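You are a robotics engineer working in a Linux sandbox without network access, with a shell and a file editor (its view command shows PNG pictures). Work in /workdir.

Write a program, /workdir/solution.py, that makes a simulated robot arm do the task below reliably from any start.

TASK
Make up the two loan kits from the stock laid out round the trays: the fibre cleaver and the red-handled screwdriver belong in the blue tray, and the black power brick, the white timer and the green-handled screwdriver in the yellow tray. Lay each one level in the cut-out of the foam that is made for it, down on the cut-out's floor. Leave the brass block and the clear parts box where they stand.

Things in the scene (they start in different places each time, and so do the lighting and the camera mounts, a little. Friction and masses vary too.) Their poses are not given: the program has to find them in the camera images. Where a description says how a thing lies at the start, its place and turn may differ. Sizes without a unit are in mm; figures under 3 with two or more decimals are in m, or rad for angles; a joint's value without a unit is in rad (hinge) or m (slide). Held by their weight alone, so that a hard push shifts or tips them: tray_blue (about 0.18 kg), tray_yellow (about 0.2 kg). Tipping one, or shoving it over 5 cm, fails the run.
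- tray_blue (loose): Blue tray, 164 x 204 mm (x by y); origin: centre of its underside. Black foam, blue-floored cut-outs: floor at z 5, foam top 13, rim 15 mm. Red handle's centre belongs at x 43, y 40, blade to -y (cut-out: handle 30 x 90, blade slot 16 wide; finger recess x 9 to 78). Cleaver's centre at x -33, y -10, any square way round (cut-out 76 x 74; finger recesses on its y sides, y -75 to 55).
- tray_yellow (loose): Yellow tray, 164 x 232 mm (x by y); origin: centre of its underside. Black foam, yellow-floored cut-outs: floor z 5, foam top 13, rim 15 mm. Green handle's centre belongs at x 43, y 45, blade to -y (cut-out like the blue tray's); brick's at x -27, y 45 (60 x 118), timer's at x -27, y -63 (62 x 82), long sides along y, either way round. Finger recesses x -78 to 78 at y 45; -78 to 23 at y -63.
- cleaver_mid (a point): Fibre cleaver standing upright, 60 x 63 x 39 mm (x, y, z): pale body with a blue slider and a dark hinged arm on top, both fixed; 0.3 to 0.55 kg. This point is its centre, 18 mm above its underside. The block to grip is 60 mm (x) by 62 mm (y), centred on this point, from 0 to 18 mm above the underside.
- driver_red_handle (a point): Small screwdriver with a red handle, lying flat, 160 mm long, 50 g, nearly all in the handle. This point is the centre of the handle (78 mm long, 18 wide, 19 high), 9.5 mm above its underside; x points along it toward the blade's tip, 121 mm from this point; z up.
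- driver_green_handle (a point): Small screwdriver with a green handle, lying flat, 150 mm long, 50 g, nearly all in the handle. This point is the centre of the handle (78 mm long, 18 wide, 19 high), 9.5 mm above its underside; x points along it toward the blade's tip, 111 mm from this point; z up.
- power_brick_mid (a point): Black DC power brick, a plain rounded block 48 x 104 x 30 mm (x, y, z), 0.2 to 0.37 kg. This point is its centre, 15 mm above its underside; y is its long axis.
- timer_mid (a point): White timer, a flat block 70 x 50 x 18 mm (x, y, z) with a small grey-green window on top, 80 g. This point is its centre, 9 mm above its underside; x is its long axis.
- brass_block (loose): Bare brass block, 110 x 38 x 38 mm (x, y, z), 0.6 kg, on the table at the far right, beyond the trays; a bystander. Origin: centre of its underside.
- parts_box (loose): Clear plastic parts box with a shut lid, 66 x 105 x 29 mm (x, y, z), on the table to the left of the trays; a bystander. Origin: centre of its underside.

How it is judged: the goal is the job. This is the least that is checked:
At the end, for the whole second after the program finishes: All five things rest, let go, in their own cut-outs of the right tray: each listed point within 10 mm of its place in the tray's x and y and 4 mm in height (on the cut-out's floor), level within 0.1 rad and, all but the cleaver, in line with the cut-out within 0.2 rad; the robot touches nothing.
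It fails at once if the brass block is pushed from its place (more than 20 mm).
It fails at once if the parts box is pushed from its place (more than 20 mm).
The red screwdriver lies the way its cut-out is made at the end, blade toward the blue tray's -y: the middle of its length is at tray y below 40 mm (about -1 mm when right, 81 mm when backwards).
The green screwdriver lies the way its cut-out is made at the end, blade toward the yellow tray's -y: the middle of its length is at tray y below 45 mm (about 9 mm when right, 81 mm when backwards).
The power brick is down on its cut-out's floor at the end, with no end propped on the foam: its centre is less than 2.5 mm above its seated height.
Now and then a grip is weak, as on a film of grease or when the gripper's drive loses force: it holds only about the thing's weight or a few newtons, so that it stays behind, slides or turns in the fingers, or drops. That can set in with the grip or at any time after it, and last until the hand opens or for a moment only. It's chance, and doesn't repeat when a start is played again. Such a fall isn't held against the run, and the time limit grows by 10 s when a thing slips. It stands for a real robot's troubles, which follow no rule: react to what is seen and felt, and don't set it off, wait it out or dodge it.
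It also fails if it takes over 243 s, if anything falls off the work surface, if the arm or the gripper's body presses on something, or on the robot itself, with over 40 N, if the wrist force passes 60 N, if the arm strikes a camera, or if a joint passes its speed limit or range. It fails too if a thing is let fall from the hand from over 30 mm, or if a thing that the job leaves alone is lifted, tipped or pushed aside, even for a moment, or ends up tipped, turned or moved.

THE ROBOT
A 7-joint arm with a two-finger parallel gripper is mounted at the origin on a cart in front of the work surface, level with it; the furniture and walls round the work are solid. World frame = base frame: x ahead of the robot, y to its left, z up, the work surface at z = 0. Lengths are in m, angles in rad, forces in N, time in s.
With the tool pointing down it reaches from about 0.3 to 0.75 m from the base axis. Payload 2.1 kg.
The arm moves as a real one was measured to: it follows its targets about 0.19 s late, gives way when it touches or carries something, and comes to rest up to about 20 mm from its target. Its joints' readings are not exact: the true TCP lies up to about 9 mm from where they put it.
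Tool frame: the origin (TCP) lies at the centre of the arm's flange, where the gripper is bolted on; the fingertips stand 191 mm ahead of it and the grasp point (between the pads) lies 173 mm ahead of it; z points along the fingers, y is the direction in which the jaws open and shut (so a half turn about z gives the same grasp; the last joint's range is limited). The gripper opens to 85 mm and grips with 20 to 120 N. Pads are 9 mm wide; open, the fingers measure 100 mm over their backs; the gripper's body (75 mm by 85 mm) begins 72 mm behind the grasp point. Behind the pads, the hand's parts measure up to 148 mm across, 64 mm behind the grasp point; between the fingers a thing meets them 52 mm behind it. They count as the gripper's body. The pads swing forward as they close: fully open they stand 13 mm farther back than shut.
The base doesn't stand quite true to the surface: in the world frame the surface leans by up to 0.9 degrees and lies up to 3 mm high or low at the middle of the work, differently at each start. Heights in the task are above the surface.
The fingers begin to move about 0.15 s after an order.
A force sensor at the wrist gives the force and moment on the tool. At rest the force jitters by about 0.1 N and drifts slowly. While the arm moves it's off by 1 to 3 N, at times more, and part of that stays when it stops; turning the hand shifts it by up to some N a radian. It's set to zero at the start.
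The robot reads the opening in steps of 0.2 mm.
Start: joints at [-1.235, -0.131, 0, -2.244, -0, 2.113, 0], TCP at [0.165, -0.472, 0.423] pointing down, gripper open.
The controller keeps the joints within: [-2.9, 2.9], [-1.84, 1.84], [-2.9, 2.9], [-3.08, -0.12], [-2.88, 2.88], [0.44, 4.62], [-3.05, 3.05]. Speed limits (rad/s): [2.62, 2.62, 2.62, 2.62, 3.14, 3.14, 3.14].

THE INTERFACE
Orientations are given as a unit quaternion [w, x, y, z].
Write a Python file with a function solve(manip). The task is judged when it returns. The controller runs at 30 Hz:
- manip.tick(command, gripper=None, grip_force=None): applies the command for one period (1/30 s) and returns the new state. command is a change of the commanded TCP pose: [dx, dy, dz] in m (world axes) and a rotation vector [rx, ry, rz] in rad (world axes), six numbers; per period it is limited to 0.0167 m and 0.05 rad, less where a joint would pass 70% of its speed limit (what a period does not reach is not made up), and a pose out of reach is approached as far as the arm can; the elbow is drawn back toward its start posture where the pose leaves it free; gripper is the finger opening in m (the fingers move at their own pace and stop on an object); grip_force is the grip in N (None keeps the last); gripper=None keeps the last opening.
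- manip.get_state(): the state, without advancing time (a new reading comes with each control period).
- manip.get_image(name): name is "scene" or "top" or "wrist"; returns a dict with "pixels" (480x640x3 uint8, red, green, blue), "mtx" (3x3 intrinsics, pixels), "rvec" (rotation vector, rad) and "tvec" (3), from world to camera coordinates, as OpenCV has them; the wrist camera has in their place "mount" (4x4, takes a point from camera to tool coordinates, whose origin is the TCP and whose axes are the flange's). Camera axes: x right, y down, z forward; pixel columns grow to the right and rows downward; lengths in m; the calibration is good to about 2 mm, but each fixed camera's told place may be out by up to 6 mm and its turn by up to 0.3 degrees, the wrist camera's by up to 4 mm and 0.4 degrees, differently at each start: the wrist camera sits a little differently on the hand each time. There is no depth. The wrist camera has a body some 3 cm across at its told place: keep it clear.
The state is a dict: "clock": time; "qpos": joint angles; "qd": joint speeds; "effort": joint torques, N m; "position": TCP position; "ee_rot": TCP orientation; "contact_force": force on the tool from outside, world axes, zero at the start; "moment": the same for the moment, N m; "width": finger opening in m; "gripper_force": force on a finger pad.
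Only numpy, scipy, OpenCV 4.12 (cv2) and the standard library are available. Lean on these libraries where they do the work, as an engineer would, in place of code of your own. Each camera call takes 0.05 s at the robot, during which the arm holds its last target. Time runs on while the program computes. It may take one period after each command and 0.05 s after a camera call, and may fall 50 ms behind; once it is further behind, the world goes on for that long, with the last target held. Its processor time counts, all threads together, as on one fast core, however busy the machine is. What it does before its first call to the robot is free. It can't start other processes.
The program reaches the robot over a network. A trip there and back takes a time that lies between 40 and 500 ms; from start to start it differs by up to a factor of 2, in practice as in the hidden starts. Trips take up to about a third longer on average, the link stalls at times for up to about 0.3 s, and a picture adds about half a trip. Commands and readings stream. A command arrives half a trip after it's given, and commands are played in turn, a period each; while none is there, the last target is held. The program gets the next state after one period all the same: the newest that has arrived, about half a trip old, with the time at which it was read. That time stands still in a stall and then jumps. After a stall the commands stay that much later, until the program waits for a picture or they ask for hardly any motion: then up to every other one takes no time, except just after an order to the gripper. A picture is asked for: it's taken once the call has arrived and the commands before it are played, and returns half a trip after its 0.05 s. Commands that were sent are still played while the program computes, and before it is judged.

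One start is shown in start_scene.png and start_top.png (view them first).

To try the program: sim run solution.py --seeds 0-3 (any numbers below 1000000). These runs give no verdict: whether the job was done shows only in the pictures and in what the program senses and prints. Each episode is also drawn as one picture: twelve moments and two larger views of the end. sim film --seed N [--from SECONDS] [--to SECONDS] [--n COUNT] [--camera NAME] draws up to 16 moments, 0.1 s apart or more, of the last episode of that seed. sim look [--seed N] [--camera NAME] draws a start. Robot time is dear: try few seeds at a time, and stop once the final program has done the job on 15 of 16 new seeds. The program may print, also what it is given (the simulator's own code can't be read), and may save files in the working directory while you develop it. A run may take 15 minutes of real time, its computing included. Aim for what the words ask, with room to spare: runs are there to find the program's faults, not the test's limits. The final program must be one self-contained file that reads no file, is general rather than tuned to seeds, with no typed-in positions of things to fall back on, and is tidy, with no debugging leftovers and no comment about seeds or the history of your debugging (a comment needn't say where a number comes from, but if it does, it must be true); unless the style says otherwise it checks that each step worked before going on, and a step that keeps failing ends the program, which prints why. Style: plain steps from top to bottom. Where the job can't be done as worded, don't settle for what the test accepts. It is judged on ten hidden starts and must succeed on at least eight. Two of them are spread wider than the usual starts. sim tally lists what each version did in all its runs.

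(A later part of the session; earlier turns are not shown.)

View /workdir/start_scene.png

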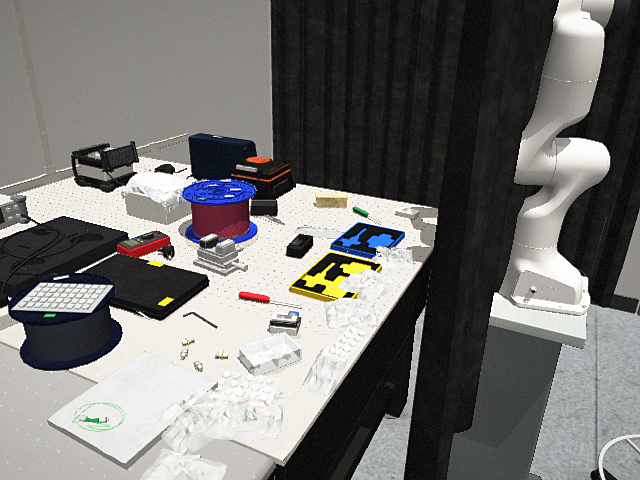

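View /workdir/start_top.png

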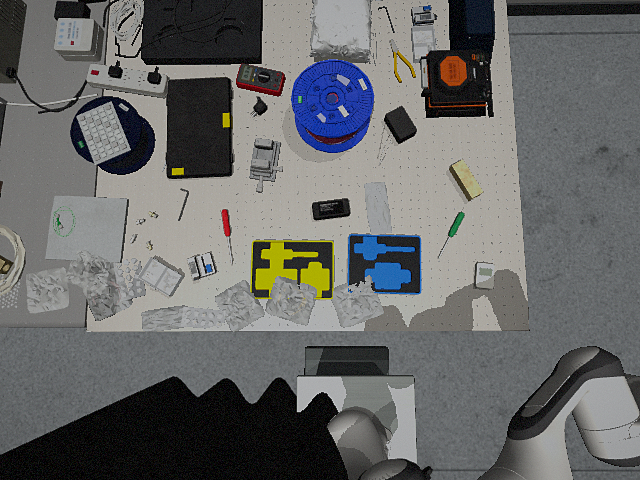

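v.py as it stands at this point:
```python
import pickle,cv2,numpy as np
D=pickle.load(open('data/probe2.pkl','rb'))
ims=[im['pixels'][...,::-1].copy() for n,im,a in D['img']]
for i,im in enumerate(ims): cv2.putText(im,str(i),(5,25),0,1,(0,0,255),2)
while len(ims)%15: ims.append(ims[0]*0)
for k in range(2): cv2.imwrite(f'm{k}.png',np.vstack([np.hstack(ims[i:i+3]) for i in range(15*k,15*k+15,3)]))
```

```bash
cd /workdir; cat > v.py <<'E'
import pickle,cv2,numpy as np
from scipy.spatial.transform import Rotation as Rot
np.set_printoptions(precision=1,suppress=True,linewidth=190)
D=pickle.load(open('data/probe2.pkl','rb'))
for tag,p,yaw,b,e,s in D['log'][::4]:
    if 9<s['clock']<22 or 70<s['clock']<83: print(tag,round(s['clock'],2),p*1e3,b*1e3,e*1e3,s['contact_force'],round(s['width']*1e3,1),round(s['gripper_force']))
E
python3 v.py
```

```bash
cd /workdir; cat > v2.py <<'E'
import pickle,cv2,numpy as np
D=pickle.load(open('data/probe2.pkl','rb'))
def crop(i,cx,cy,g=0.5):
    a=D['img'][i][1]['pixels'][...,::-1][cy-110:cy+110,cx-110:cx+110]
    return cv2.resize((255*(a/255.)**g).astype('u1'),None,fx=3,fy=3,interpolation=cv2.INTER_CUBIC)
ims=[crop(10,280,250),crop(11,280,250),crop(12,260,300),crop(13,255,260),crop(7,280,370),crop(3,255,330),crop(18,265,280,.4),crop(21,250,300,.4),crop(24,260,280)]
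cv2.imwrite('m.png',np.vstack([np.hstack(ims[i:i+3]) for i in range(0,9,3)]))
a=D['img'][2][1]['pixels'][...,::-1]
cv2.imwrite('m2.png',np.vstack([cv2.resize((255*(D['img'][i][1]['pixels'][...,::-1][300:,:480]/255.)**.5).astype('u1'),None,fx=4,fy=4,interpolation=cv2.INTER_NEAREST) for i in (11,24)]))
E
python3 v2.py
```

View /workdir/m.png

View /workdir/m2.png

```text
hold1.2 9.07 [ 532. -420.   50.] [  5.2  -0.4   4.9  -0.3 -13.2 -19.6] [  4.4  -0.3   4.8   1.  -11.5 -16. ] [-4.6 -0.8  0.2] 80.0 0
hold1.2 9.19 [ 532. -420.   50.] [  5.9  -0.4   5.6  -0.1 -15.  -22. ] [  3.6  -0.3   4.4   1.7 -10.1 -13.4] [-4.4 -0.9  0.1] 80.0 0
hold1.2 9.34 [ 532. -420.   50.] [  6.4  -0.4   6.3   0.3 -16.5 -23.9] [  2.6  -0.1   3.6   2.7  -8.2 -10. ] [-4.1 -0.4  0. ] 80.0 0
hold1.2 9.45 [ 532. -420.   50.] [  6.7  -0.4   6.8   0.7 -17.7 -25.4] [ 1.9  0.   3.1  3.3 -7.  -7.6] [-4.4 -0.4  0.1] 80.0 0
hold1.2 9.59 [ 532. -420.   50.] [  7.   -0.4   7.2   1.3 -18.8 -26.4] [ 0.9  0.2  2.4  4.1 -5.5 -5. ] [-4.  -0.6  0.1] 80.0 0
hold1.2 9.74 [ 532. -420.   50.] [  7.1  -0.4   7.6   2.  -19.6 -27.1] [ 0.1  0.3  1.7  4.9 -4.  -2.5] [-4.5 -0.6 -0.1] 80.0 0
hold1.2 9.86 [ 532. -420.   50.] [  7.1  -0.3   7.9   2.8 -20.2 -27.4] [-0.5  0.5  1.2  5.4 -3.  -0.6] [-4.6 -0.6 -0.1] 80.0 0
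hold1.2 9.99 [ 532. -420.   50.] [  7.   -0.2   8.    3.7 -20.6 -27.4] [-1.1  0.6  0.8  5.9 -2.   0.8] [-4.5 -0.4 -0.1] 80.0 0
hold1.2 10.14 [ 532. -420.   50.] [  6.8  -0.1   8.1   4.7 -20.8 -27.2] [-1.6  0.7  0.4  6.3 -1.3  2. ] [-4.3 -0.2 -0.1] 80.0 0
hold1.2 10.28 [ 532. -420.   50.] [  6.5  -0.    8.2   5.7 -21.  -26.8] [-1.9  0.8  0.1  6.5 -0.6  2.7] [-4.1 -0.5 -0.1] 80.0 0
touch 11.04 [ 532.  -420.    47.5] [  6.3   0.1   8.2   6.2 -20.9 -26.4] [-1.9  1.2 -2.5  4.5  1.5  4.7] [-4.3 -0.4 -0. ] 80.0 0
touch 11.18 [ 532.  -420.    44.2] [  6.    0.3   8.2   6.8 -20.7 -25.7] [-1.9  1.1 -5.8  4.5  1.5  4.5] [-4.4 -0.5 -0.2] 80.0 0
touch 11.32 [ 532.  -420.    40.8] [  5.8   0.4   8.2   7.4 -20.5 -25.1] [-1.9  1.1 -9.2  4.4  1.5  4.6] [-4.4 -0.5 -0.2] 80.0 0
touch 11.45 [ 532.  -420.    37.5] [  5.5   0.6   8.2   8.  -20.3 -24.5] [ -2.    1.1 -12.5   4.4   1.6   4.5] [-4.4 -0.4 -0.1] 80.0 0
touch 11.55 [ 532.  -420.    34.2] [  5.3   0.7   8.2   8.5 -20.  -23.9] [ -2.    1.1 -15.8   4.3   1.6   4.6] [-4.1 -0.3 -0. ] 80.0 0
touch 11.64 [ 532.  -420.    30.8] [  5.    0.8   8.2   9.1 -19.8 -23.3] [ -2.    1.  -19.2   4.1   1.8   4.6] [-4.5 -0.5  0.1] 80.0 0
touch 11.86 [ 532.  -420.    27.5] [  4.7   1.    8.2   9.6 -19.6 -22.7] [ -2.    1.  -22.4   3.4   2.2   4.9] [-4.4 -0.4  0.3] 80.0 0
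touch 11.96 [ 532.  -420.    24.2] [  4.5   1.1   8.2  10.  -19.3 -22. ] [ -1.7   0.8 -24.7   2.5   1.5   5. ] [-3.7 -0.5 -0. ] 80.0 0
touch 12.1 [ 532.  -420.    20.8] [  4.3   1.2   8.2  10.3 -19.1 -21.3] [ -1.5   0.7 -24.9   1.5   0.9   5.2] [-4.2 -0.5 -0.1] 80.0 0
touch 12.23 [ 532.  -420.    17.5] [  4.1   1.3   8.2  10.5 -19.1 -20.7] [ -1.3   0.6 -24.4   0.8   0.4   5.5] [-4.2 -0.3  0.3] 80.0 0
touch 12.39 [ 532.  -420.    14.2] [  3.9   1.4   8.2  10.5 -19.  -19.9] [ -1.1   0.5 -23.3   0.1  -0.2   5.5] [-4.5 -0.2 -0.1] 80.0 0
touch 12.53 [ 532.  -420.    10.8] [  3.8   1.4   8.2  10.5 -19.1 -19.2] [ -0.9   0.4 -23.2  -0.4  -0.4   5.6] [-4.2  0.1  0.1] 80.0 0
touch 12.62 [ 532.  -420.     7.5] [  3.7   1.5   8.2  10.5 -19.1 -18.4] [ -0.8   0.3 -24.1  -0.6  -0.5   5.7] [-4.2 -0.4  0.2] 80.0 0
touch 12.79 [ 532.  -420.     4.2] [  3.6   1.5   8.2  10.4 -19.2 -17.6] [ -0.6   0.1 -23.4  -1.   -0.6   5.8] [-4.3 -0.1  0.1] 80.0 0
touch 12.92 [ 532.  -420.     0.8] [  3.5   1.5   8.2  10.2 -19.3 -16.9] [ -0.4  -0.  -23.6  -1.2  -0.7   5.9] [-4.2 -0.8 -0.1] 80.0 0
touch 13.01 [ 532.  -420.    -2.5] [  3.4   1.5   8.2  10.1 -19.4 -16.1] [ -0.4  -0.  -24.7  -1.1  -0.5   6. ] [-3.9 -1.   0.2] 80.0 0
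touch 13.18 [ 532.  -420.    -5.8] [  3.4   1.5   8.2   9.9 -19.4 -15.3] [ -0.3  -0.2 -23.6  -1.2  -0.4   6. ] [-4.2 -0.2  0.3] 80.0 0
touch 13.3 [ 532.  -420.    -9.2] [  3.3   1.4   8.2   9.7 -19.5 -14.5] [ -0.2  -0.3 -24.   -1.2  -0.3   5.9] [-3.9 -0.7 -0.3] 80.0 0
touch 13.4 [ 532.  -420.   -12.5] [  3.3   1.4   8.2   9.6 -19.5 -13.7] [ -0.1  -0.4 -24.8  -1.3  -0.3   6. ] [-4.2 -0.4  0.1] 80.0 0
touch 13.57 [ 532.  -420.   -15.8] [  3.3   1.3   8.2   9.4 -19.6 -12.9] [ -0.1  -0.5 -23.8  -1.2  -0.    6. ] [-4.1 -0.6 -0.2] 80.0 0
touch 13.68 [ 532.  -420.   -19.2] [  3.3   1.3   8.2   9.3 -19.6 -12.1] [  0.   -0.5 -24.7  -1.1  -0.    6. ] [-4.  -0.4  0.3] 80.0 0
touch 13.83 [ 532.  -420.   -22.5] [  3.3   1.2   8.2   9.1 -19.6 -11.3] [  0.2  -0.7 -24.   -1.1   0.1   5.9] [-4.6 -0.8  0.1] 80.0 0
touch 13.98 [ 532.  -420.   -25.8] [  3.3   1.1   8.2   9.  -19.5 -10.5] [  0.3  -0.8 -23.6  -0.9   0.3   5.9] [-4.6 -0.4  0.9] 80.0 0
touch 14.12 [ 532.  -420.   -29.2] [  3.4   1.    8.2   8.8 -19.5  -9.7] [  0.5  -0.9 -23.6  -1.    0.2   5.9] [-4.  -0.6  0.4] 80.0 0
touch 14.22 [ 532.  -420.   -32.5] [  3.5   0.9   8.2   8.7 -19.5  -8.9] [  0.1  -0.6 -26.1   0.1   1.7   6. ] [-4.3 -0.2  1.2] 80.0 0
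hold0 14.38 [ 532.  -420.   -33.3] [  3.5   0.9   8.2   8.7 -19.4  -8.7] [  0.1  -0.6 -26.8   0.    1.7   6.1] [-5.8  0.8  6.1] 80.0 3
hold0 14.53 [ 532.  -420.   -33.3] [  3.5   0.9   8.2   8.7 -19.4  -8.7] [  0.2  -0.6 -26.7  -0.    1.6   6. ] [-6.   1.1  7.3] 80.0 4
hold0 14.61 [ 532.  -420.   -33.3] [  3.5   0.9   8.2   8.7 -19.4  -8.7] [  0.2  -0.6 -26.7  -0.    1.5   6.1] [-6.1  1.2  8.2] 80.0 4
hold0 14.78 [ 532.  -420.   -33.3] [  3.5   0.9   8.2   8.7 -19.4  -8.7] [  0.2  -0.6 -26.5  -0.1   1.4   6.1] [-6.5  1.6 10.5] 80.0 5
hold0 14.92 [ 532.  -420.   -33.3] [  3.5   0.9   8.2   8.7 -19.4  -8.7] [  0.2  -0.6 -26.6  -0.1   1.5   6.1] [-6.5  1.6 10.5] 80.0 5
hold0 15.03 [ 532.  -420.   -33.3] [  3.5   0.9   8.2   8.7 -19.4  -8.7] [  0.2  -0.7 -26.5  -0.1   1.4   6.1] [-6.7  1.6 10.6] 80.0 5
hold0 15.18 [ 532.  -420.     1.2] [  3.5   0.9   8.2   8.7 -19.4  -8.7] [ 0.2 -0.6  7.9 -0.   1.5  6.1] [-6.6  1.7 10.7] 80.0 5
hold0 15.32 [ 532.  -420.     1.2] [  3.5   0.9   8.2   8.7 -19.4  -8.7] [ 0.2 -0.6  7.9 -0.1  1.5  6.1] [-6.6  1.7 10.5] 80.0 5
hold0 15.45 [ 532.  -420.     1.2] [  3.5   0.9   8.2   8.7 -19.4  -8.7] [ 0.2 -0.6  7.9 -0.1  1.5  6.1] [-6.5  1.7 10.6] 80.0 5
hold0 15.57 [ 532.  -420.     1.2] [  3.5   0.9   8.2   8.7 -19.4  -8.7] [ 0.1 -0.6  7.8  0.1  1.7  6. ] [-5.9  1.3  5.6] 80.0 3
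hold0 15.68 [ 532.  -420.     1.2] [  3.5   0.9   8.2   8.7 -19.4  -8.7] [ 0.1 -0.5  7.7  0.1  1.8  6.1] [-5.6  1.1  4.3] 80.0 2
hold0 15.86 [ 532.  -420.     1.2] [  3.5   0.9   8.2   8.7 -19.4  -8.7] [ 0.1 -0.6  7.7  0.1  1.7  6.1] [-5.8  1.2  4.5] 80.0 2
hold0 15.96 [ 532.  -420.     1.2] [  3.5   0.9   8.2   8.7 -19.4  -8.7] [ 0.1 -0.6  7.7  0.1  1.8  6. ] [-5.8  1.2  4.8] 80.0 2
hold0 16.12 [ 532.  -420.     1.2] [  3.5   0.9   8.2   8.7 -19.4  -8.7] [ 0.1 -0.5  7.7  0.1  1.8  6.1] [-5.6  1.3  4.8] 80.0 2
hold0 16.19 [ 532.  -420.     1.2] [  3.5   0.9   8.2   8.7 -19.4  -8.7] [ 0.1 -0.6  7.7  0.1  1.8  6.1] [-5.6  1.3  4.9] 80.0 2
hold0 16.39 [ 532.  -420.     1.2] [  3.5   0.9   8.2   8.7 -19.4  -8.7] [ 0.1 -0.6  7.7  0.1  1.8  6.1] [-5.8  1.2  5.1] 80.0 3
hold0 16.5 [ 532.  -420.     1.2] [  3.5   0.9   8.2   8.7 -19.4  -8.7] [ 0.1 -0.6  7.7  0.   1.7  6.2] [-5.8  1.3  4.9] 80.0 2
hold0 16.65 [ 532.  -420.     1.2] [  3.5   0.9   8.2   8.7 -19.4  -8.7] [ 0.1 -0.6  7.7  0.   1.7  6.1] [-5.8  1.3  5. ] 80.0 2
hold0 16.78 [ 532.  -420.     1.2] [  3.5   0.9   8.2   8.7 -19.4  -8.7] [ 0.1 -0.6  7.7  0.1  1.8  6.1] [-5.9  1.2  5. ] 80.0 2
hold0 16.91 [ 532.  -420.     1.2] [  3.5   0.9   8.2   8.7 -19.4  -8.7] [ 0.1 -0.6  7.8  0.   1.7  6. ] [-5.7  1.2  5.1] 80.0 2
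hold0 17.01 [ 532.  -420.     1.2] [  3.5   0.9   8.2   8.7 -19.4  -8.7] [ 0.1 -0.6  7.7  0.1  1.7  6.1] [-5.7  1.3  5. ] 80.0 2
hold0 17.19 [ 532.  -420.     1.2] [  3.5   0.9   8.2   8.7 -19.4  -8.7] [2.4 4.  4.2 5.3 1.7 9.3] [-15.3  -1.1  14.9] 68.0 8
hold0 17.3 [ 532.  -420.     1.2] [  3.5   0.9   8.2   8.7 -19.4  -8.7] [ 6.3 10.3  0.4  7.9  3.8 19.7] [-12.7  -2.6   8.7] 51.8 4
hold0 17.41 [ 532.  -420.     1.2] [  3.5   0.9   8.2   8.7 -19.4  -8.7] [ 6.2 11.  -0.3  8.1  5.8 20.5] [-6.8 -2.7  3.9] 48.2 43
hold0 17.57 [ 532.  -420.     1.2] [  3.5   0.9   8.2   8.7 -19.4  -8.7] [ 4.8  9.8 -0.4  7.3  7.4 18.5] [-4.9 -0.1  4.9] 48.2 46
hold0 17.73 [ 532.  -420.     1.2] [  3.5   0.9   8.2   8.7 -19.4  -8.7] [-0.3  4.2 -0.2  3.3 12.7 10.6] [-4.9 -0.4  6.6] 49.7 12
go 18.48 [ 532.  -420.     1.8] [  3.5   0.9   8.2   8.7 -19.4  -8.7] [-1.3  3.2  0.4  2.7 14.   9.2] [-4.5 -0.5  6.5] 49.7 12
go 18.59 [ 532.  -420.    14.2] [  3.5   0.9   8.2   8.7 -19.4  -8.7] [-1.3  3.2 12.7  2.8 14.   9.2] [-4.4 -0.4  6.7] 49.7 12
go 18.76 [ 532.  -420.    33.6] [  3.5   0.9   8.2   8.7 -19.4  -8.7] [-1.2  3.2 32.1  2.7 13.9  9.2] [-4.5 -0.4  6.6] 49.7 12
go 18.87 [ 532.  -420.    48.8] [  3.5   0.9   8.2   8.7 -19.4  -8.7] [-1.3  3.3 47.3  2.8 14.   9.2] [-4.3 -0.5  6.6] 49.7 12
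hold0 19.02 [ 532.  -420.    51.2] [  3.5   0.9   8.2   8.7 -19.4  -8.7] [-1.3  3.3 49.6  2.9 14.1  9.1] [-4.5 -0.5  5.3] 49.7 11
hold0 19.14 [ 532.  -420.    51.2] [  3.5   0.9   8.2   8.7 -19.4  -8.7] [-1.5  3.3 49.2  3.1 14.6  9.2] [-4.5 -0.6 -1.1] 49.7 8
hold0 19.24 [ 532.  -420.    51.2] [  3.5   0.9   8.2   8.7 -19.4  -8.7] [-2.8  4.1 46.1  5.7 18.2  8.9] [-5.1 -0.2 -1.7] 49.5 12
hold0 19.38 [ 532.  -420.    51.2] [  3.5   0.9   8.2   8.7 -19.4  -8.7] [-4.9  5.4 34.6  9.6 23.7  8.6] [-4.2 -0.7 -1.8] 47.7 48
hold0 19.56 [ 532.  -420.    51.2] [  3.5   0.9   8.2   8.7 -19.4  -8.7] [-6.   6.1 20.3 11.5 26.5  8.3] [-3.8 -0.8 -0.5] 47.7 48
hold0 19.69 [ 532.  -420.    51.2] [  3.5   0.9   8.2   8.7 -19.4  -8.7] [-6.3  6.3 16.8 11.9 27.3  8.4] [-4.1 -0.4 -0.5] 47.7 48
hold0 19.8 [ 532.  -420.    51.2] [  3.5   0.9   8.2   8.7 -19.4  -8.7] [-6.   6.1 17.  11.3 26.5  8.3] [-4.1 -0.1 -0.9] 47.7 48
hold0 19.91 [ 532.  -420.    51.2] [  3.5   0.9   8.2   8.7 -19.4  -8.7] [-6.   6.  16.9 11.1 26.2  8.3] [-4.2 -0.4 -1. ] 47.7 48
go 20.69 [ 532. -420.   46.] [  3.5   0.9   8.2   8.7 -19.4  -8.7] [-5.8  6.  11.8 10.9 25.9  8.3] [-4.  -0.4 -0.7] 47.7 48
go 20.82 [ 532.  -420.    28.7] [  3.5   0.9   8.2   8.7 -19.4  -8.7] [-5.9  6.  -5.5 10.9 26.   8.3] [-4.1 -0.6 -0.9] 47.7 48
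go 20.93 [ 532. -420.   10.] [  3.5   0.9   8.2   8.7 -19.4  -8.7] [ -5.9   6.  -24.2  10.9  26.    8.2] [-4.  -0.4 -1.1] 47.7 48
go 21.04 [ 532.  -420.     1.2] [  3.5   0.9   8.2   8.7 -19.4  -8.7] [ -5.9   6.  -33.   11.   26.    8.3] [-4.1 -0.4 -0.9] 47.7 48
hold0 21.18 [ 532.  -420.     1.2] [  3.5   0.9   8.2   8.7 -19.4  -8.7] [ -5.6   5.8 -32.8  10.6  25.5   8.4] [-3.9 -0.7 -0.4] 47.7 48
hold0 21.35 [ 532.  -420.     1.2] [  3.5   0.9   8.2   8.7 -19.4  -8.7] [ -1.5   2.6 -24.5   2.   14.7   8.5] [-4.  -0.6  0.6] 47.7 48
hold0 21.48 [ 532.  -420.     1.2] [  3.5   0.9   8.2   8.7 -19.4  -8.7] [ 1.4  0.4 -8.3 -4.   6.5  8.6] [-4.5 -0.7 -0.4] 47.7 48
hold0 21.58 [ 532.  -420.     1.2] [  3.5   0.9   8.2   8.7 -19.4  -8.7] [ 0.8  0.5 -2.  -2.7  8.4  8.2] [-5.1  0.3  5.8] 47.7 49
hold0 21.75 [ 532.  -420.     1.2] [  3.5   0.9   8.2   8.7 -19.4  -8.7] [ 0.5  0.8 -1.8 -1.6  9.7  8.3] [-5.6  1.   6.3] 47.7 50
hold0 21.88 [ 532.  -420.     1.2] [  3.5   0.9   8.2   8.7 -19.4  -8.7] [ 0.4  0.8 -1.9 -1.5  9.9  8.3] [-5.6  0.6  6.1] 47.7 50
go 70.15 [536.  325.   55.2] [  4.6   1.8  16.6   9.7  -8.8 -20.4] [ -3.    1.2 -39.1 -12.3  16.9  -1.3] [ -5.4 -11.8  -0.4] 85.0 0
hold0 70.28 [536. 325.  50.] [  4.6   1.8  16.6   9.7  -8.8 -20.4] [ -3.    1.1 -44.3 -12.4  16.9  -1.3] [ -5.3 -11.7  -0.6] 81.4 0
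hold0 70.41 [536. 325.  50.] [  4.6   1.8  16.6   9.7  -8.8 -20.4] [ -2.6   1.4 -43.1 -11.3  15.3  -1.3] [ -5.3 -11.4   0.8] 80.0 0
hold0 70.55 [536. 325.  50.] [  4.6   1.8  16.6   9.7  -8.8 -20.4] [ -0.6   2.8 -33.4  -5.    6.3  -1.2] [ -4.2 -11.8   0.8] 80.0 0
hold0 70.66 [536. 325.  50.] [  4.6   1.8  16.6   9.7  -8.8 -20.4] [ -0.7   3.2 -19.5  -1.6   3.7  -1.2] [ -5.7 -11.9  -0.9] 80.0 0
hold0 70.79 [536. 325.  50.] [  4.6   1.8  16.6   9.7  -8.8 -20.4] [-0.4  4.  -1.9  2.5  0.3 -1.2] [ -5.6 -12.1  -0.7] 80.0 0
hold0 70.94 [536. 325.  50.] [  4.6   1.8  16.6   9.7  -8.8 -20.4] [ 0.2  4.5  6.5  4.9 -2.2 -1.4] [ -4.9 -12.1  -1. ] 80.0 0
hold1.2 71.06 [536. 325.  50.] [  4.7   2.5  17.7  10.4  -9.2 -20.6] [-0.1  4.3  6.4  4.4 -1.3 -1.2] [ -5.1 -11.9   0. ] 80.0 0
hold1.2 71.21 [536. 325.  50.] [  4.6   3.2  18.7  11.1  -9.3 -20.8] [-0.3  3.9  6.2  3.7 -0.5 -1.2] [ -5.3 -12.1  -0.1] 80.0 0
hold1.2 71.36 [536. 325.  50.] [  4.6   3.8  19.7  11.7  -9.4 -21. ] [-0.2  3.6  6.2  3.5 -0.6 -1. ] [ -5.2 -11.6   0.1] 80.0 0
hold1.2 71.48 [536. 325.  50.] [  4.5   4.3  20.6  12.2  -9.5 -21.2] [-0.1  3.4  6.2  3.3 -0.7 -1. ] [ -5.1 -11.9   0.1] 80.0 0
hold1.2 71.55 [536. 325.  50.] [  4.5   4.9  21.6  12.7  -9.6 -21.3] [-0.1  3.2  6.1  3.2 -0.6 -0.8] [ -5.2 -11.9  -0.1] 80.0 0
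hold1.2 71.75 [536. 325.  50.] [  4.5   5.3  22.6  13.2  -9.6 -21.4] [-0.4  1.8  5.4  1.6  0.6 -0.5] [ -5.1 -11.9   0. ] 80.0 0
hold1.2 71.87 [536. 325.  50.] [  4.4   5.5  23.4  13.4  -9.5 -21.5] [-0.7  0.9  4.8  0.6  1.6 -0.3] [ -5.2 -12.4  -0. ] 80.0 0
hold1.2 72.0 [536. 325.  50.] [  4.3   5.6  24.1  13.4  -9.2 -21.5] [-1.   0.   4.3 -0.5  2.6 -0. ] [ -5.2 -12.2   0.1] 80.0 0
hold1.2 72.1 [536. 325.  50.] [  4.1   5.6  24.8  13.3  -8.7 -21.6] [-1.3 -0.7  3.8 -1.3  3.4  0.1] [ -5.1 -12.1   0.1] 80.0 0
hold1.2 72.28 [536. 325.  50.] [  3.9   5.4  25.4  13.   -8.1 -21.5] [-1.7 -1.8  3.1 -2.7  4.7  0.2] [ -4.9 -11.8  -0.2] 80.0 0
hold1.2 72.39 [536. 325.  50.] [  3.6   5.1  25.8  12.5  -7.3 -21.5] [-2.  -2.4  2.7 -3.4  5.4  0.3] [ -5.  -12.   -0.5] 80.0 0
hold1.2 72.55 [536. 325.  50.] [  3.3   4.7  26.2  11.9  -6.4 -21.4] [-2.3 -3.   2.2 -4.2  6.3  0.5] [ -5.  -11.9   0. ] 80.0 0
hold1.2 72.67 [536. 325.  50.] [  2.9   4.2  26.6  11.2  -5.4 -21.3] [-2.5 -3.3  2.  -4.7  6.6  0.6] [ -5.4 -11.8   0.1] 80.0 0
hold1.2 72.81 [536. 325.  50.] [  2.5   3.6  26.9  10.4  -4.3 -21.2] [-2.6 -3.4  1.7 -5.2  6.8  0.7] [ -5.2 -12.2  -0.3] 80.0 0
hold1.2 72.94 [536. 325.  50.] [  2.1   3.1  27.1   9.5  -3.2 -21.1] [-2.8 -3.5  1.4 -5.8  7.2  0.9] [ -5.3 -12.   -0.2] 80.0 0
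touch 73.71 [536.  325.   47.5] [  1.7   2.8  27.1   8.7  -2.3 -20.8] [-3.8 -3.2 -2.6 -7.9  8.7  2.5] [ -5.3 -12.2   0. ] 80.0 0
touch 73.78 [536.  325.   44.2] [  1.2   2.3  27.1   7.7  -1.2 -20.5] [-3.7 -3.2 -5.9 -7.9  8.6  2.6] [ -5.4 -11.8  -0.2] 80.0 0
touch 73.96 [536.  325.   40.8] [  0.7   1.9  27.1   6.6  -0.  -20.2] [-3.7 -3.3 -9.2 -8.   8.6  2.4] [ -5.5 -12.1  -0.1] 80.0 0
touch 74.08 [536.  325.   37.5] [  0.2   1.5  27.1   5.6   1.1 -19.8] [ -3.7  -3.3 -12.6  -8.    8.6   2.5] [ -5.5 -11.9  -0.3] 80.0 0
touch 74.22 [536.  325.   34.2] [ -0.3   1.   27.1   4.5   2.3 -19.5] [ -3.7  -3.3 -15.9  -8.1   8.5   2.5] [ -5.5 -12.   -0.2] 80.0 0
touch 74.37 [536.  325.   30.8] [ -0.8   0.6  27.1   3.4   3.4 -19.2] [ -3.7  -3.3 -19.2  -8.2   8.4   2.6] [ -5.5 -12.   -0.3] 80.0 0
touch 74.38 [536.  325.   27.5] [ -1.3   0.1  27.1   2.3   4.5 -18.8] [ -3.7  -3.2 -22.6  -8.2   8.4   2.7] [ -5.4 -12.2  -0.1] 80.0 0
touch 74.65 [536.  325.   24.2] [ -1.6  -0.2  27.1   1.4   5.3 -18.4] [ -1.6  -1.9 -23.4  -5.7   3.7   2.9] [ -5.1 -11.9   0.2] 80.0 0
touch 74.78 [536.  325.   20.8] [ -1.8  -0.4  27.1   0.7   5.6 -18. ] [ -0.5  -1.2 -24.6  -3.7   0.4   3. ] [ -5.3 -11.4  -0.3] 80.0 0
touch 74.93 [536.  325.   17.5] [ -1.8  -0.5  27.1   0.3   5.5 -17.6] [  0.4  -0.6 -25.7  -1.8  -2.6   2.9] [ -5.1 -12.   -0.2] 80.0 0
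touch 75.02 [536.  325.   14.2] [ -1.7  -0.6  27.1   0.1   5.1 -17.2] [  1.   -0.3 -27.5  -0.6  -4.7   2.9] [ -5.3 -11.9  -0.1] 80.0 0
touch 75.19 [536.  325.   10.8] [ -1.5  -0.6  27.1   0.2   4.2 -16.8] [  2.5   0.9 -26.9   2.8 -10.1   3.3] [ -5.1 -11.8  -0.2] 80.0 0
touch 75.28 [536.  325.    7.5] [ -1.1  -0.5  27.1   0.6   2.8 -16.4] [  3.4   1.4 -28.1   4.6 -13.    3.2] [ -5.2 -11.2   0. ] 80.0 0
touch 75.46 [536.  325.    4.2] [ -0.6  -0.2  27.1   1.4   0.8 -16. ] [  4.3   2.  -27.    6.6 -16.    3.2] [ -5.4 -11.9   0.4] 80.0 0
touch 75.58 [536.  325.    0.8] [ -0.    0.1  27.1   2.3  -1.3 -15.5] [  4.4   2.1 -27.3   7.  -16.2   3.2] [ -5.  -11.8   0.5] 80.0 0
touch 75.72 [536.  325.   -2.5] [  0.5   0.3  27.1   3.3  -3.5 -15.1] [  4.4   2.2 -27.2   7.2 -16.    3.3] [ -5.3 -11.7  -0.1] 80.0 0
touch 75.82 [536.  325.   -5.8] [  1.1   0.6  27.1   4.2  -5.6 -14.7] [  4.3   2.1 -28.    7.1 -15.5   3.2] [ -5.4 -11.9   0.8] 80.0 0
touch 75.94 [536.  325.   -9.2] [  1.7   0.9  27.1   5.1  -7.6 -14.3] [  4.    2.  -28.2   6.7 -14.4   3.2] [ -5.5 -11.6   0.2] 80.0 0
touch 76.09 [536.  325.  -12.5] [  2.2   1.2  27.1   6.   -9.5 -13.8] [  3.6   1.9 -27.8   6.  -12.6   3.1] [ -5.3 -11.8   0.5] 80.0 0
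touch 76.24 [536.  325.  -15.8] [  2.6   1.4  27.1   6.7 -11.  -13.4] [  3.    1.6 -27.4   4.9 -10.2   3.1] [ -5.1 -11.6  -0.2] 80.0 0
touch 76.38 [536.  325.  -19.2] [  3.    1.6  27.1   7.3 -12.3 -13. ] [  2.6   1.3 -27.2   3.9  -8.    2.9] [ -5.3 -11.8   0.7] 80.0 0
touch 76.53 [536.  325.  -22.5] [  3.4   1.8  27.1   7.8 -13.2 -12.6] [  2.1   1.1 -27.    2.9  -5.9   2.8] [ -5.6 -11.6  -0.4] 80.0 0
touch 76.63 [536.  325.  -25.8] [  3.6   1.9  27.1   8.2 -13.9 -12.3] [  1.8   0.9 -27.6   2.1  -4.2   2.7] [ -5.7 -12.1   0.5] 80.0 0
hold0 76.77 [536.  325.  -27.5] [  3.7   2.   27.1   8.3 -14.2 -12.1] [  1.3   0.7 -27.    1.1  -2.2   2.9] [ -6.8 -12.5   3.2] 80.0 1
hold0 76.93 [536.  325.  -27.5] [  3.7   2.   27.1   8.3 -14.2 -12.1] [  1.2   0.7 -27.    0.8  -1.7   3. ] [ -7.7 -13.1   5.1] 80.0 3
hold0 77.07 [536.  325.  -27.5] [  3.7   2.   27.1   8.3 -14.2 -12.1] [  1.2   0.6 -26.9   0.5  -1.2   2.9] [ -9.  -13.7   8. ] 80.0 4
hold0 77.19 [536.  325.  -27.5] [  3.7   2.   27.1   8.3 -14.2 -12.1] [  1.1   0.6 -26.8   0.2  -0.8   3. ] [-10.  -14.4  10.4] 80.0 5
hold0 77.32 [536.  325.  -27.5] [  3.7   2.   27.1   8.3 -14.2 -12.1] [  1.1   0.6 -26.7   0.   -0.4   3. ] [-11.1 -14.9  12.7] 80.0 6
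hold0 77.45 [536.  325.  -27.5] [  3.7   2.   27.1   8.3 -14.2 -12.1] [  1.1   0.7 -26.7   0.   -0.4   3.1] [-11.  -14.9  13. ] 80.0 6
hold0 77.59 [536.  325.    9.2] [  3.7   2.   27.1   8.3 -14.2 -12.1] [ 1.1  0.7 10.   0.1 -0.5  3. ] [-11.1 -15.   12.9] 80.0 6
hold0 77.72 [536.  325.    9.2] [  3.7   2.   27.1   8.3 -14.2 -12.1] [ 1.1  0.7 10.   0.1 -0.4  3.1] [-10.9 -14.8  12.7] 80.0 6
hold0 77.86 [536.  325.    9.2] [  3.7   2.   27.1   8.3 -14.2 -12.1] [ 1.1  0.7 10.   0.1 -0.4  3. ] [-11.  -14.8  12.9] 80.0 6
hold0 77.97 [536.  325.    9.2] [  3.7   2.   27.1   8.3 -14.2 -12.1] [ 1.1  0.7 10.   0.1 -0.5  3. ] [-10.9 -14.9  13. ] 80.0 6
hold0 78.12 [536.  325.    9.2] [  3.7   2.   27.1   8.3 -14.2 -12.1] [ 0.9  0.5  9.6 -0.6  0.3  3. ] [ -6.9 -12.5   2.1] 80.0 1
hold0 78.26 [536.  325.    9.2] [  3.7   2.   27.1   8.3 -14.2 -12.1] [ 0.9  0.5  9.7 -0.6  0.2  3.1] [ -6.8 -12.5   2. ] 80.0 1
hold0 78.35 [536.  325.    9.2] [  3.7   2.   27.1   8.3 -14.2 -12.1] [ 0.9  0.4  9.7 -0.6  0.2  2.9] [ -6.8 -12.5   2.3] 80.0 1
hold0 78.53 [536.  325.    9.2] [  3.7   2.   27.1   8.3 -14.2 -12.1] [ 0.9  0.4  9.7 -0.6  0.2  3. ] [ -6.8 -12.5   2.4] 80.0 1
hold0 78.66 [536.  325.    9.2] [  3.7   2.   27.1   8.3 -14.2 -12.1] [ 0.9  0.5  9.7 -0.6  0.3  3.1] [ -6.8 -12.7   2.4] 80.0 1
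hold0 78.78 [536.  325.    9.2] [  3.7   2.   27.1   8.3 -14.2 -12.1] [ 0.9  0.5  9.6 -0.6  0.3  3.1] [ -6.9 -12.6   2.5] 80.0 1
hold0 78.88 [536.  325.    9.2] [  3.7   2.   27.1   8.3 -14.2 -12.1] [ 0.9  0.5  9.7 -0.6  0.2  3.1] [ -6.8 -12.6   2.5] 80.0 1
hold0 78.88 [536.  325.    9.2] [  3.7   2.   27.1   8.3 -14.2 -12.1] [ 0.9  0.5  9.7 -0.6  0.2  3.1] [ -6.8 -12.6   2.5] 80.0 1
hold0 79.13 [536.  325.    9.2] [  3.7   2.   27.1   8.3 -14.2 -12.1] [ 0.9  0.4  9.6 -0.7  0.2  3.1] [ -6.8 -12.6   2.4] 80.0 1
hold0 79.33 [536.  325.    9.2] [  3.7   2.   27.1   8.3 -14.2 -12.1] [ 0.9  0.5  9.6 -0.7  0.2  3.1] [ -7.  -12.4   2.3] 80.0 1
hold0 79.43 [536.  325.    9.2] [  3.7   2.   27.1   8.3 -14.2 -12.1] [ 0.9  0.5  9.7 -0.7  0.2  3.1] [ -6.9 -12.6   2.4] 80.0 1
hold0 79.46 [536.  325.    9.2] [  3.7   2.   27.1   8.3 -14.2 -12.1] [ 1.   0.5  9.7 -0.7  0.1  3.1] [ -6.9 -12.6   2.5] 80.0 1
hold0 79.65 [536.  325.    9.2] [  3.7   2.   27.1   8.3 -14.2 -12.1] [-1.   0.6  8.5 -1.4  5.5  3. ] [ -4.4 -14.6   7.4] 75.3 4
hold0 79.84 [536.  325.    9.2] [  3.7   2.   27.1   8.3 -14.2 -12.1] [-5.6 -0.9  1.8 -9.9 15.9  4.9] [-10.8 -19.7  21.7] 47.0 34
hold0 79.99 [536.  325.    9.2] [  3.7   2.   27.1   8.3 -14.2 -12.1] [-5.3 -1.1  1.6 -9.8 15.7  4.1] [ -5.4 -12.9   7.5] 46.7 47
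hold0 80.12 [536.  325.    9.2] [  3.7   2.   27.1   8.3 -14.2 -12.1] [-5.3 -1.1  1.6 -9.8 15.6  4. ] [ -5.3 -12.7   6.8] 46.7 47
snap 80.86 [536.  325.    9.2] [  3.7   2.   27.1   8.3 -14.2 -12.1] [-5.2 -1.1  1.6 -9.8 15.6  4. ] [ -5.3 -12.7   7. ] 46.7 47
go 80.97 [536.  325.   17.9] [  3.7   2.   27.1   8.3 -14.2 -12.1] [-5.2 -1.2 10.4 -9.8 15.5  4. ] [ -5.4 -12.6   6.9] 46.7 47
go 81.12 [536.  325.   36.7] [  3.7   2.   27.1   8.3 -14.2 -12.1] [-5.2 -1.1 29.1 -9.8 15.6  4. ] [ -5.4 -12.7   6.9] 46.7 47
go 81.28 [536. 325.  54.] [  3.7   2.   27.1   8.3 -14.2 -12.1] [-5.2 -1.1 46.4 -9.8 15.6  4. ] [ -5.4 -12.7   6.7] 46.7 47
hold0 81.39 [536.  325.   59.2] [  3.7   2.   27.1   8.3 -14.2 -12.1] [-5.3 -1.2 51.6 -9.9 15.7  4. ] [ -5.3 -12.7   6.8] 46.7 47
hold0 81.53 [536.  325.   59.2] [  3.7   2.   27.1   8.3 -14.2 -12.1] [-5.3 -1.2 51.5 -9.9 15.9  4. ] [ -4.  -12.    1.5] 46.7 46
hold0 81.63 [536.  325.   59.2] [  3.7   2.   27.1   8.3 -14.2 -12.1] [ -5.4  -1.4  51.1 -10.3  16.3   3.9] [ -5.5 -12.   -3.3] 46.7 43
hold0 81.78 [536.  325.   59.2] [  3.7   2.   27.1   8.3 -14.2 -12.1] [ -5.4  -2.6  45.  -11.9  16.8   2.8] [ -4.9 -12.   -3.3] 46.7 43
hold0 81.9 [536.  325.   59.2] [  3.7   2.   27.1   8.3 -14.2 -12.1] [ -5.9  -3.5  33.8 -13.6  17.8   2.4] [ -5.1 -12.1  -3.4] 46.7 43
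hold0 82.04 [536.  325.   59.2] [  3.7   2.   27.1   8.3 -14.2 -12.1] [ -6.8  -4.3  23.6 -16.1  20.6   2.5] [ -5.  -12.2  -2.9] 46.7 43
hold0 82.17 [536.  325.   59.2] [  3.7   2.   27.1   8.3 -14.2 -12.1] [ -7.   -4.4  21.6 -16.4  21.    2.2] [ -5.2 -11.7  -3.5] 46.7 43
hold0 82.32 [536.  325.   59.2] [  3.7   2.   27.1   8.3 -14.2 -12.1] [ -6.5  -4.1  21.8 -15.6  19.6   2.4] [ -5.2 -11.8  -3.1] 46.7 43
```

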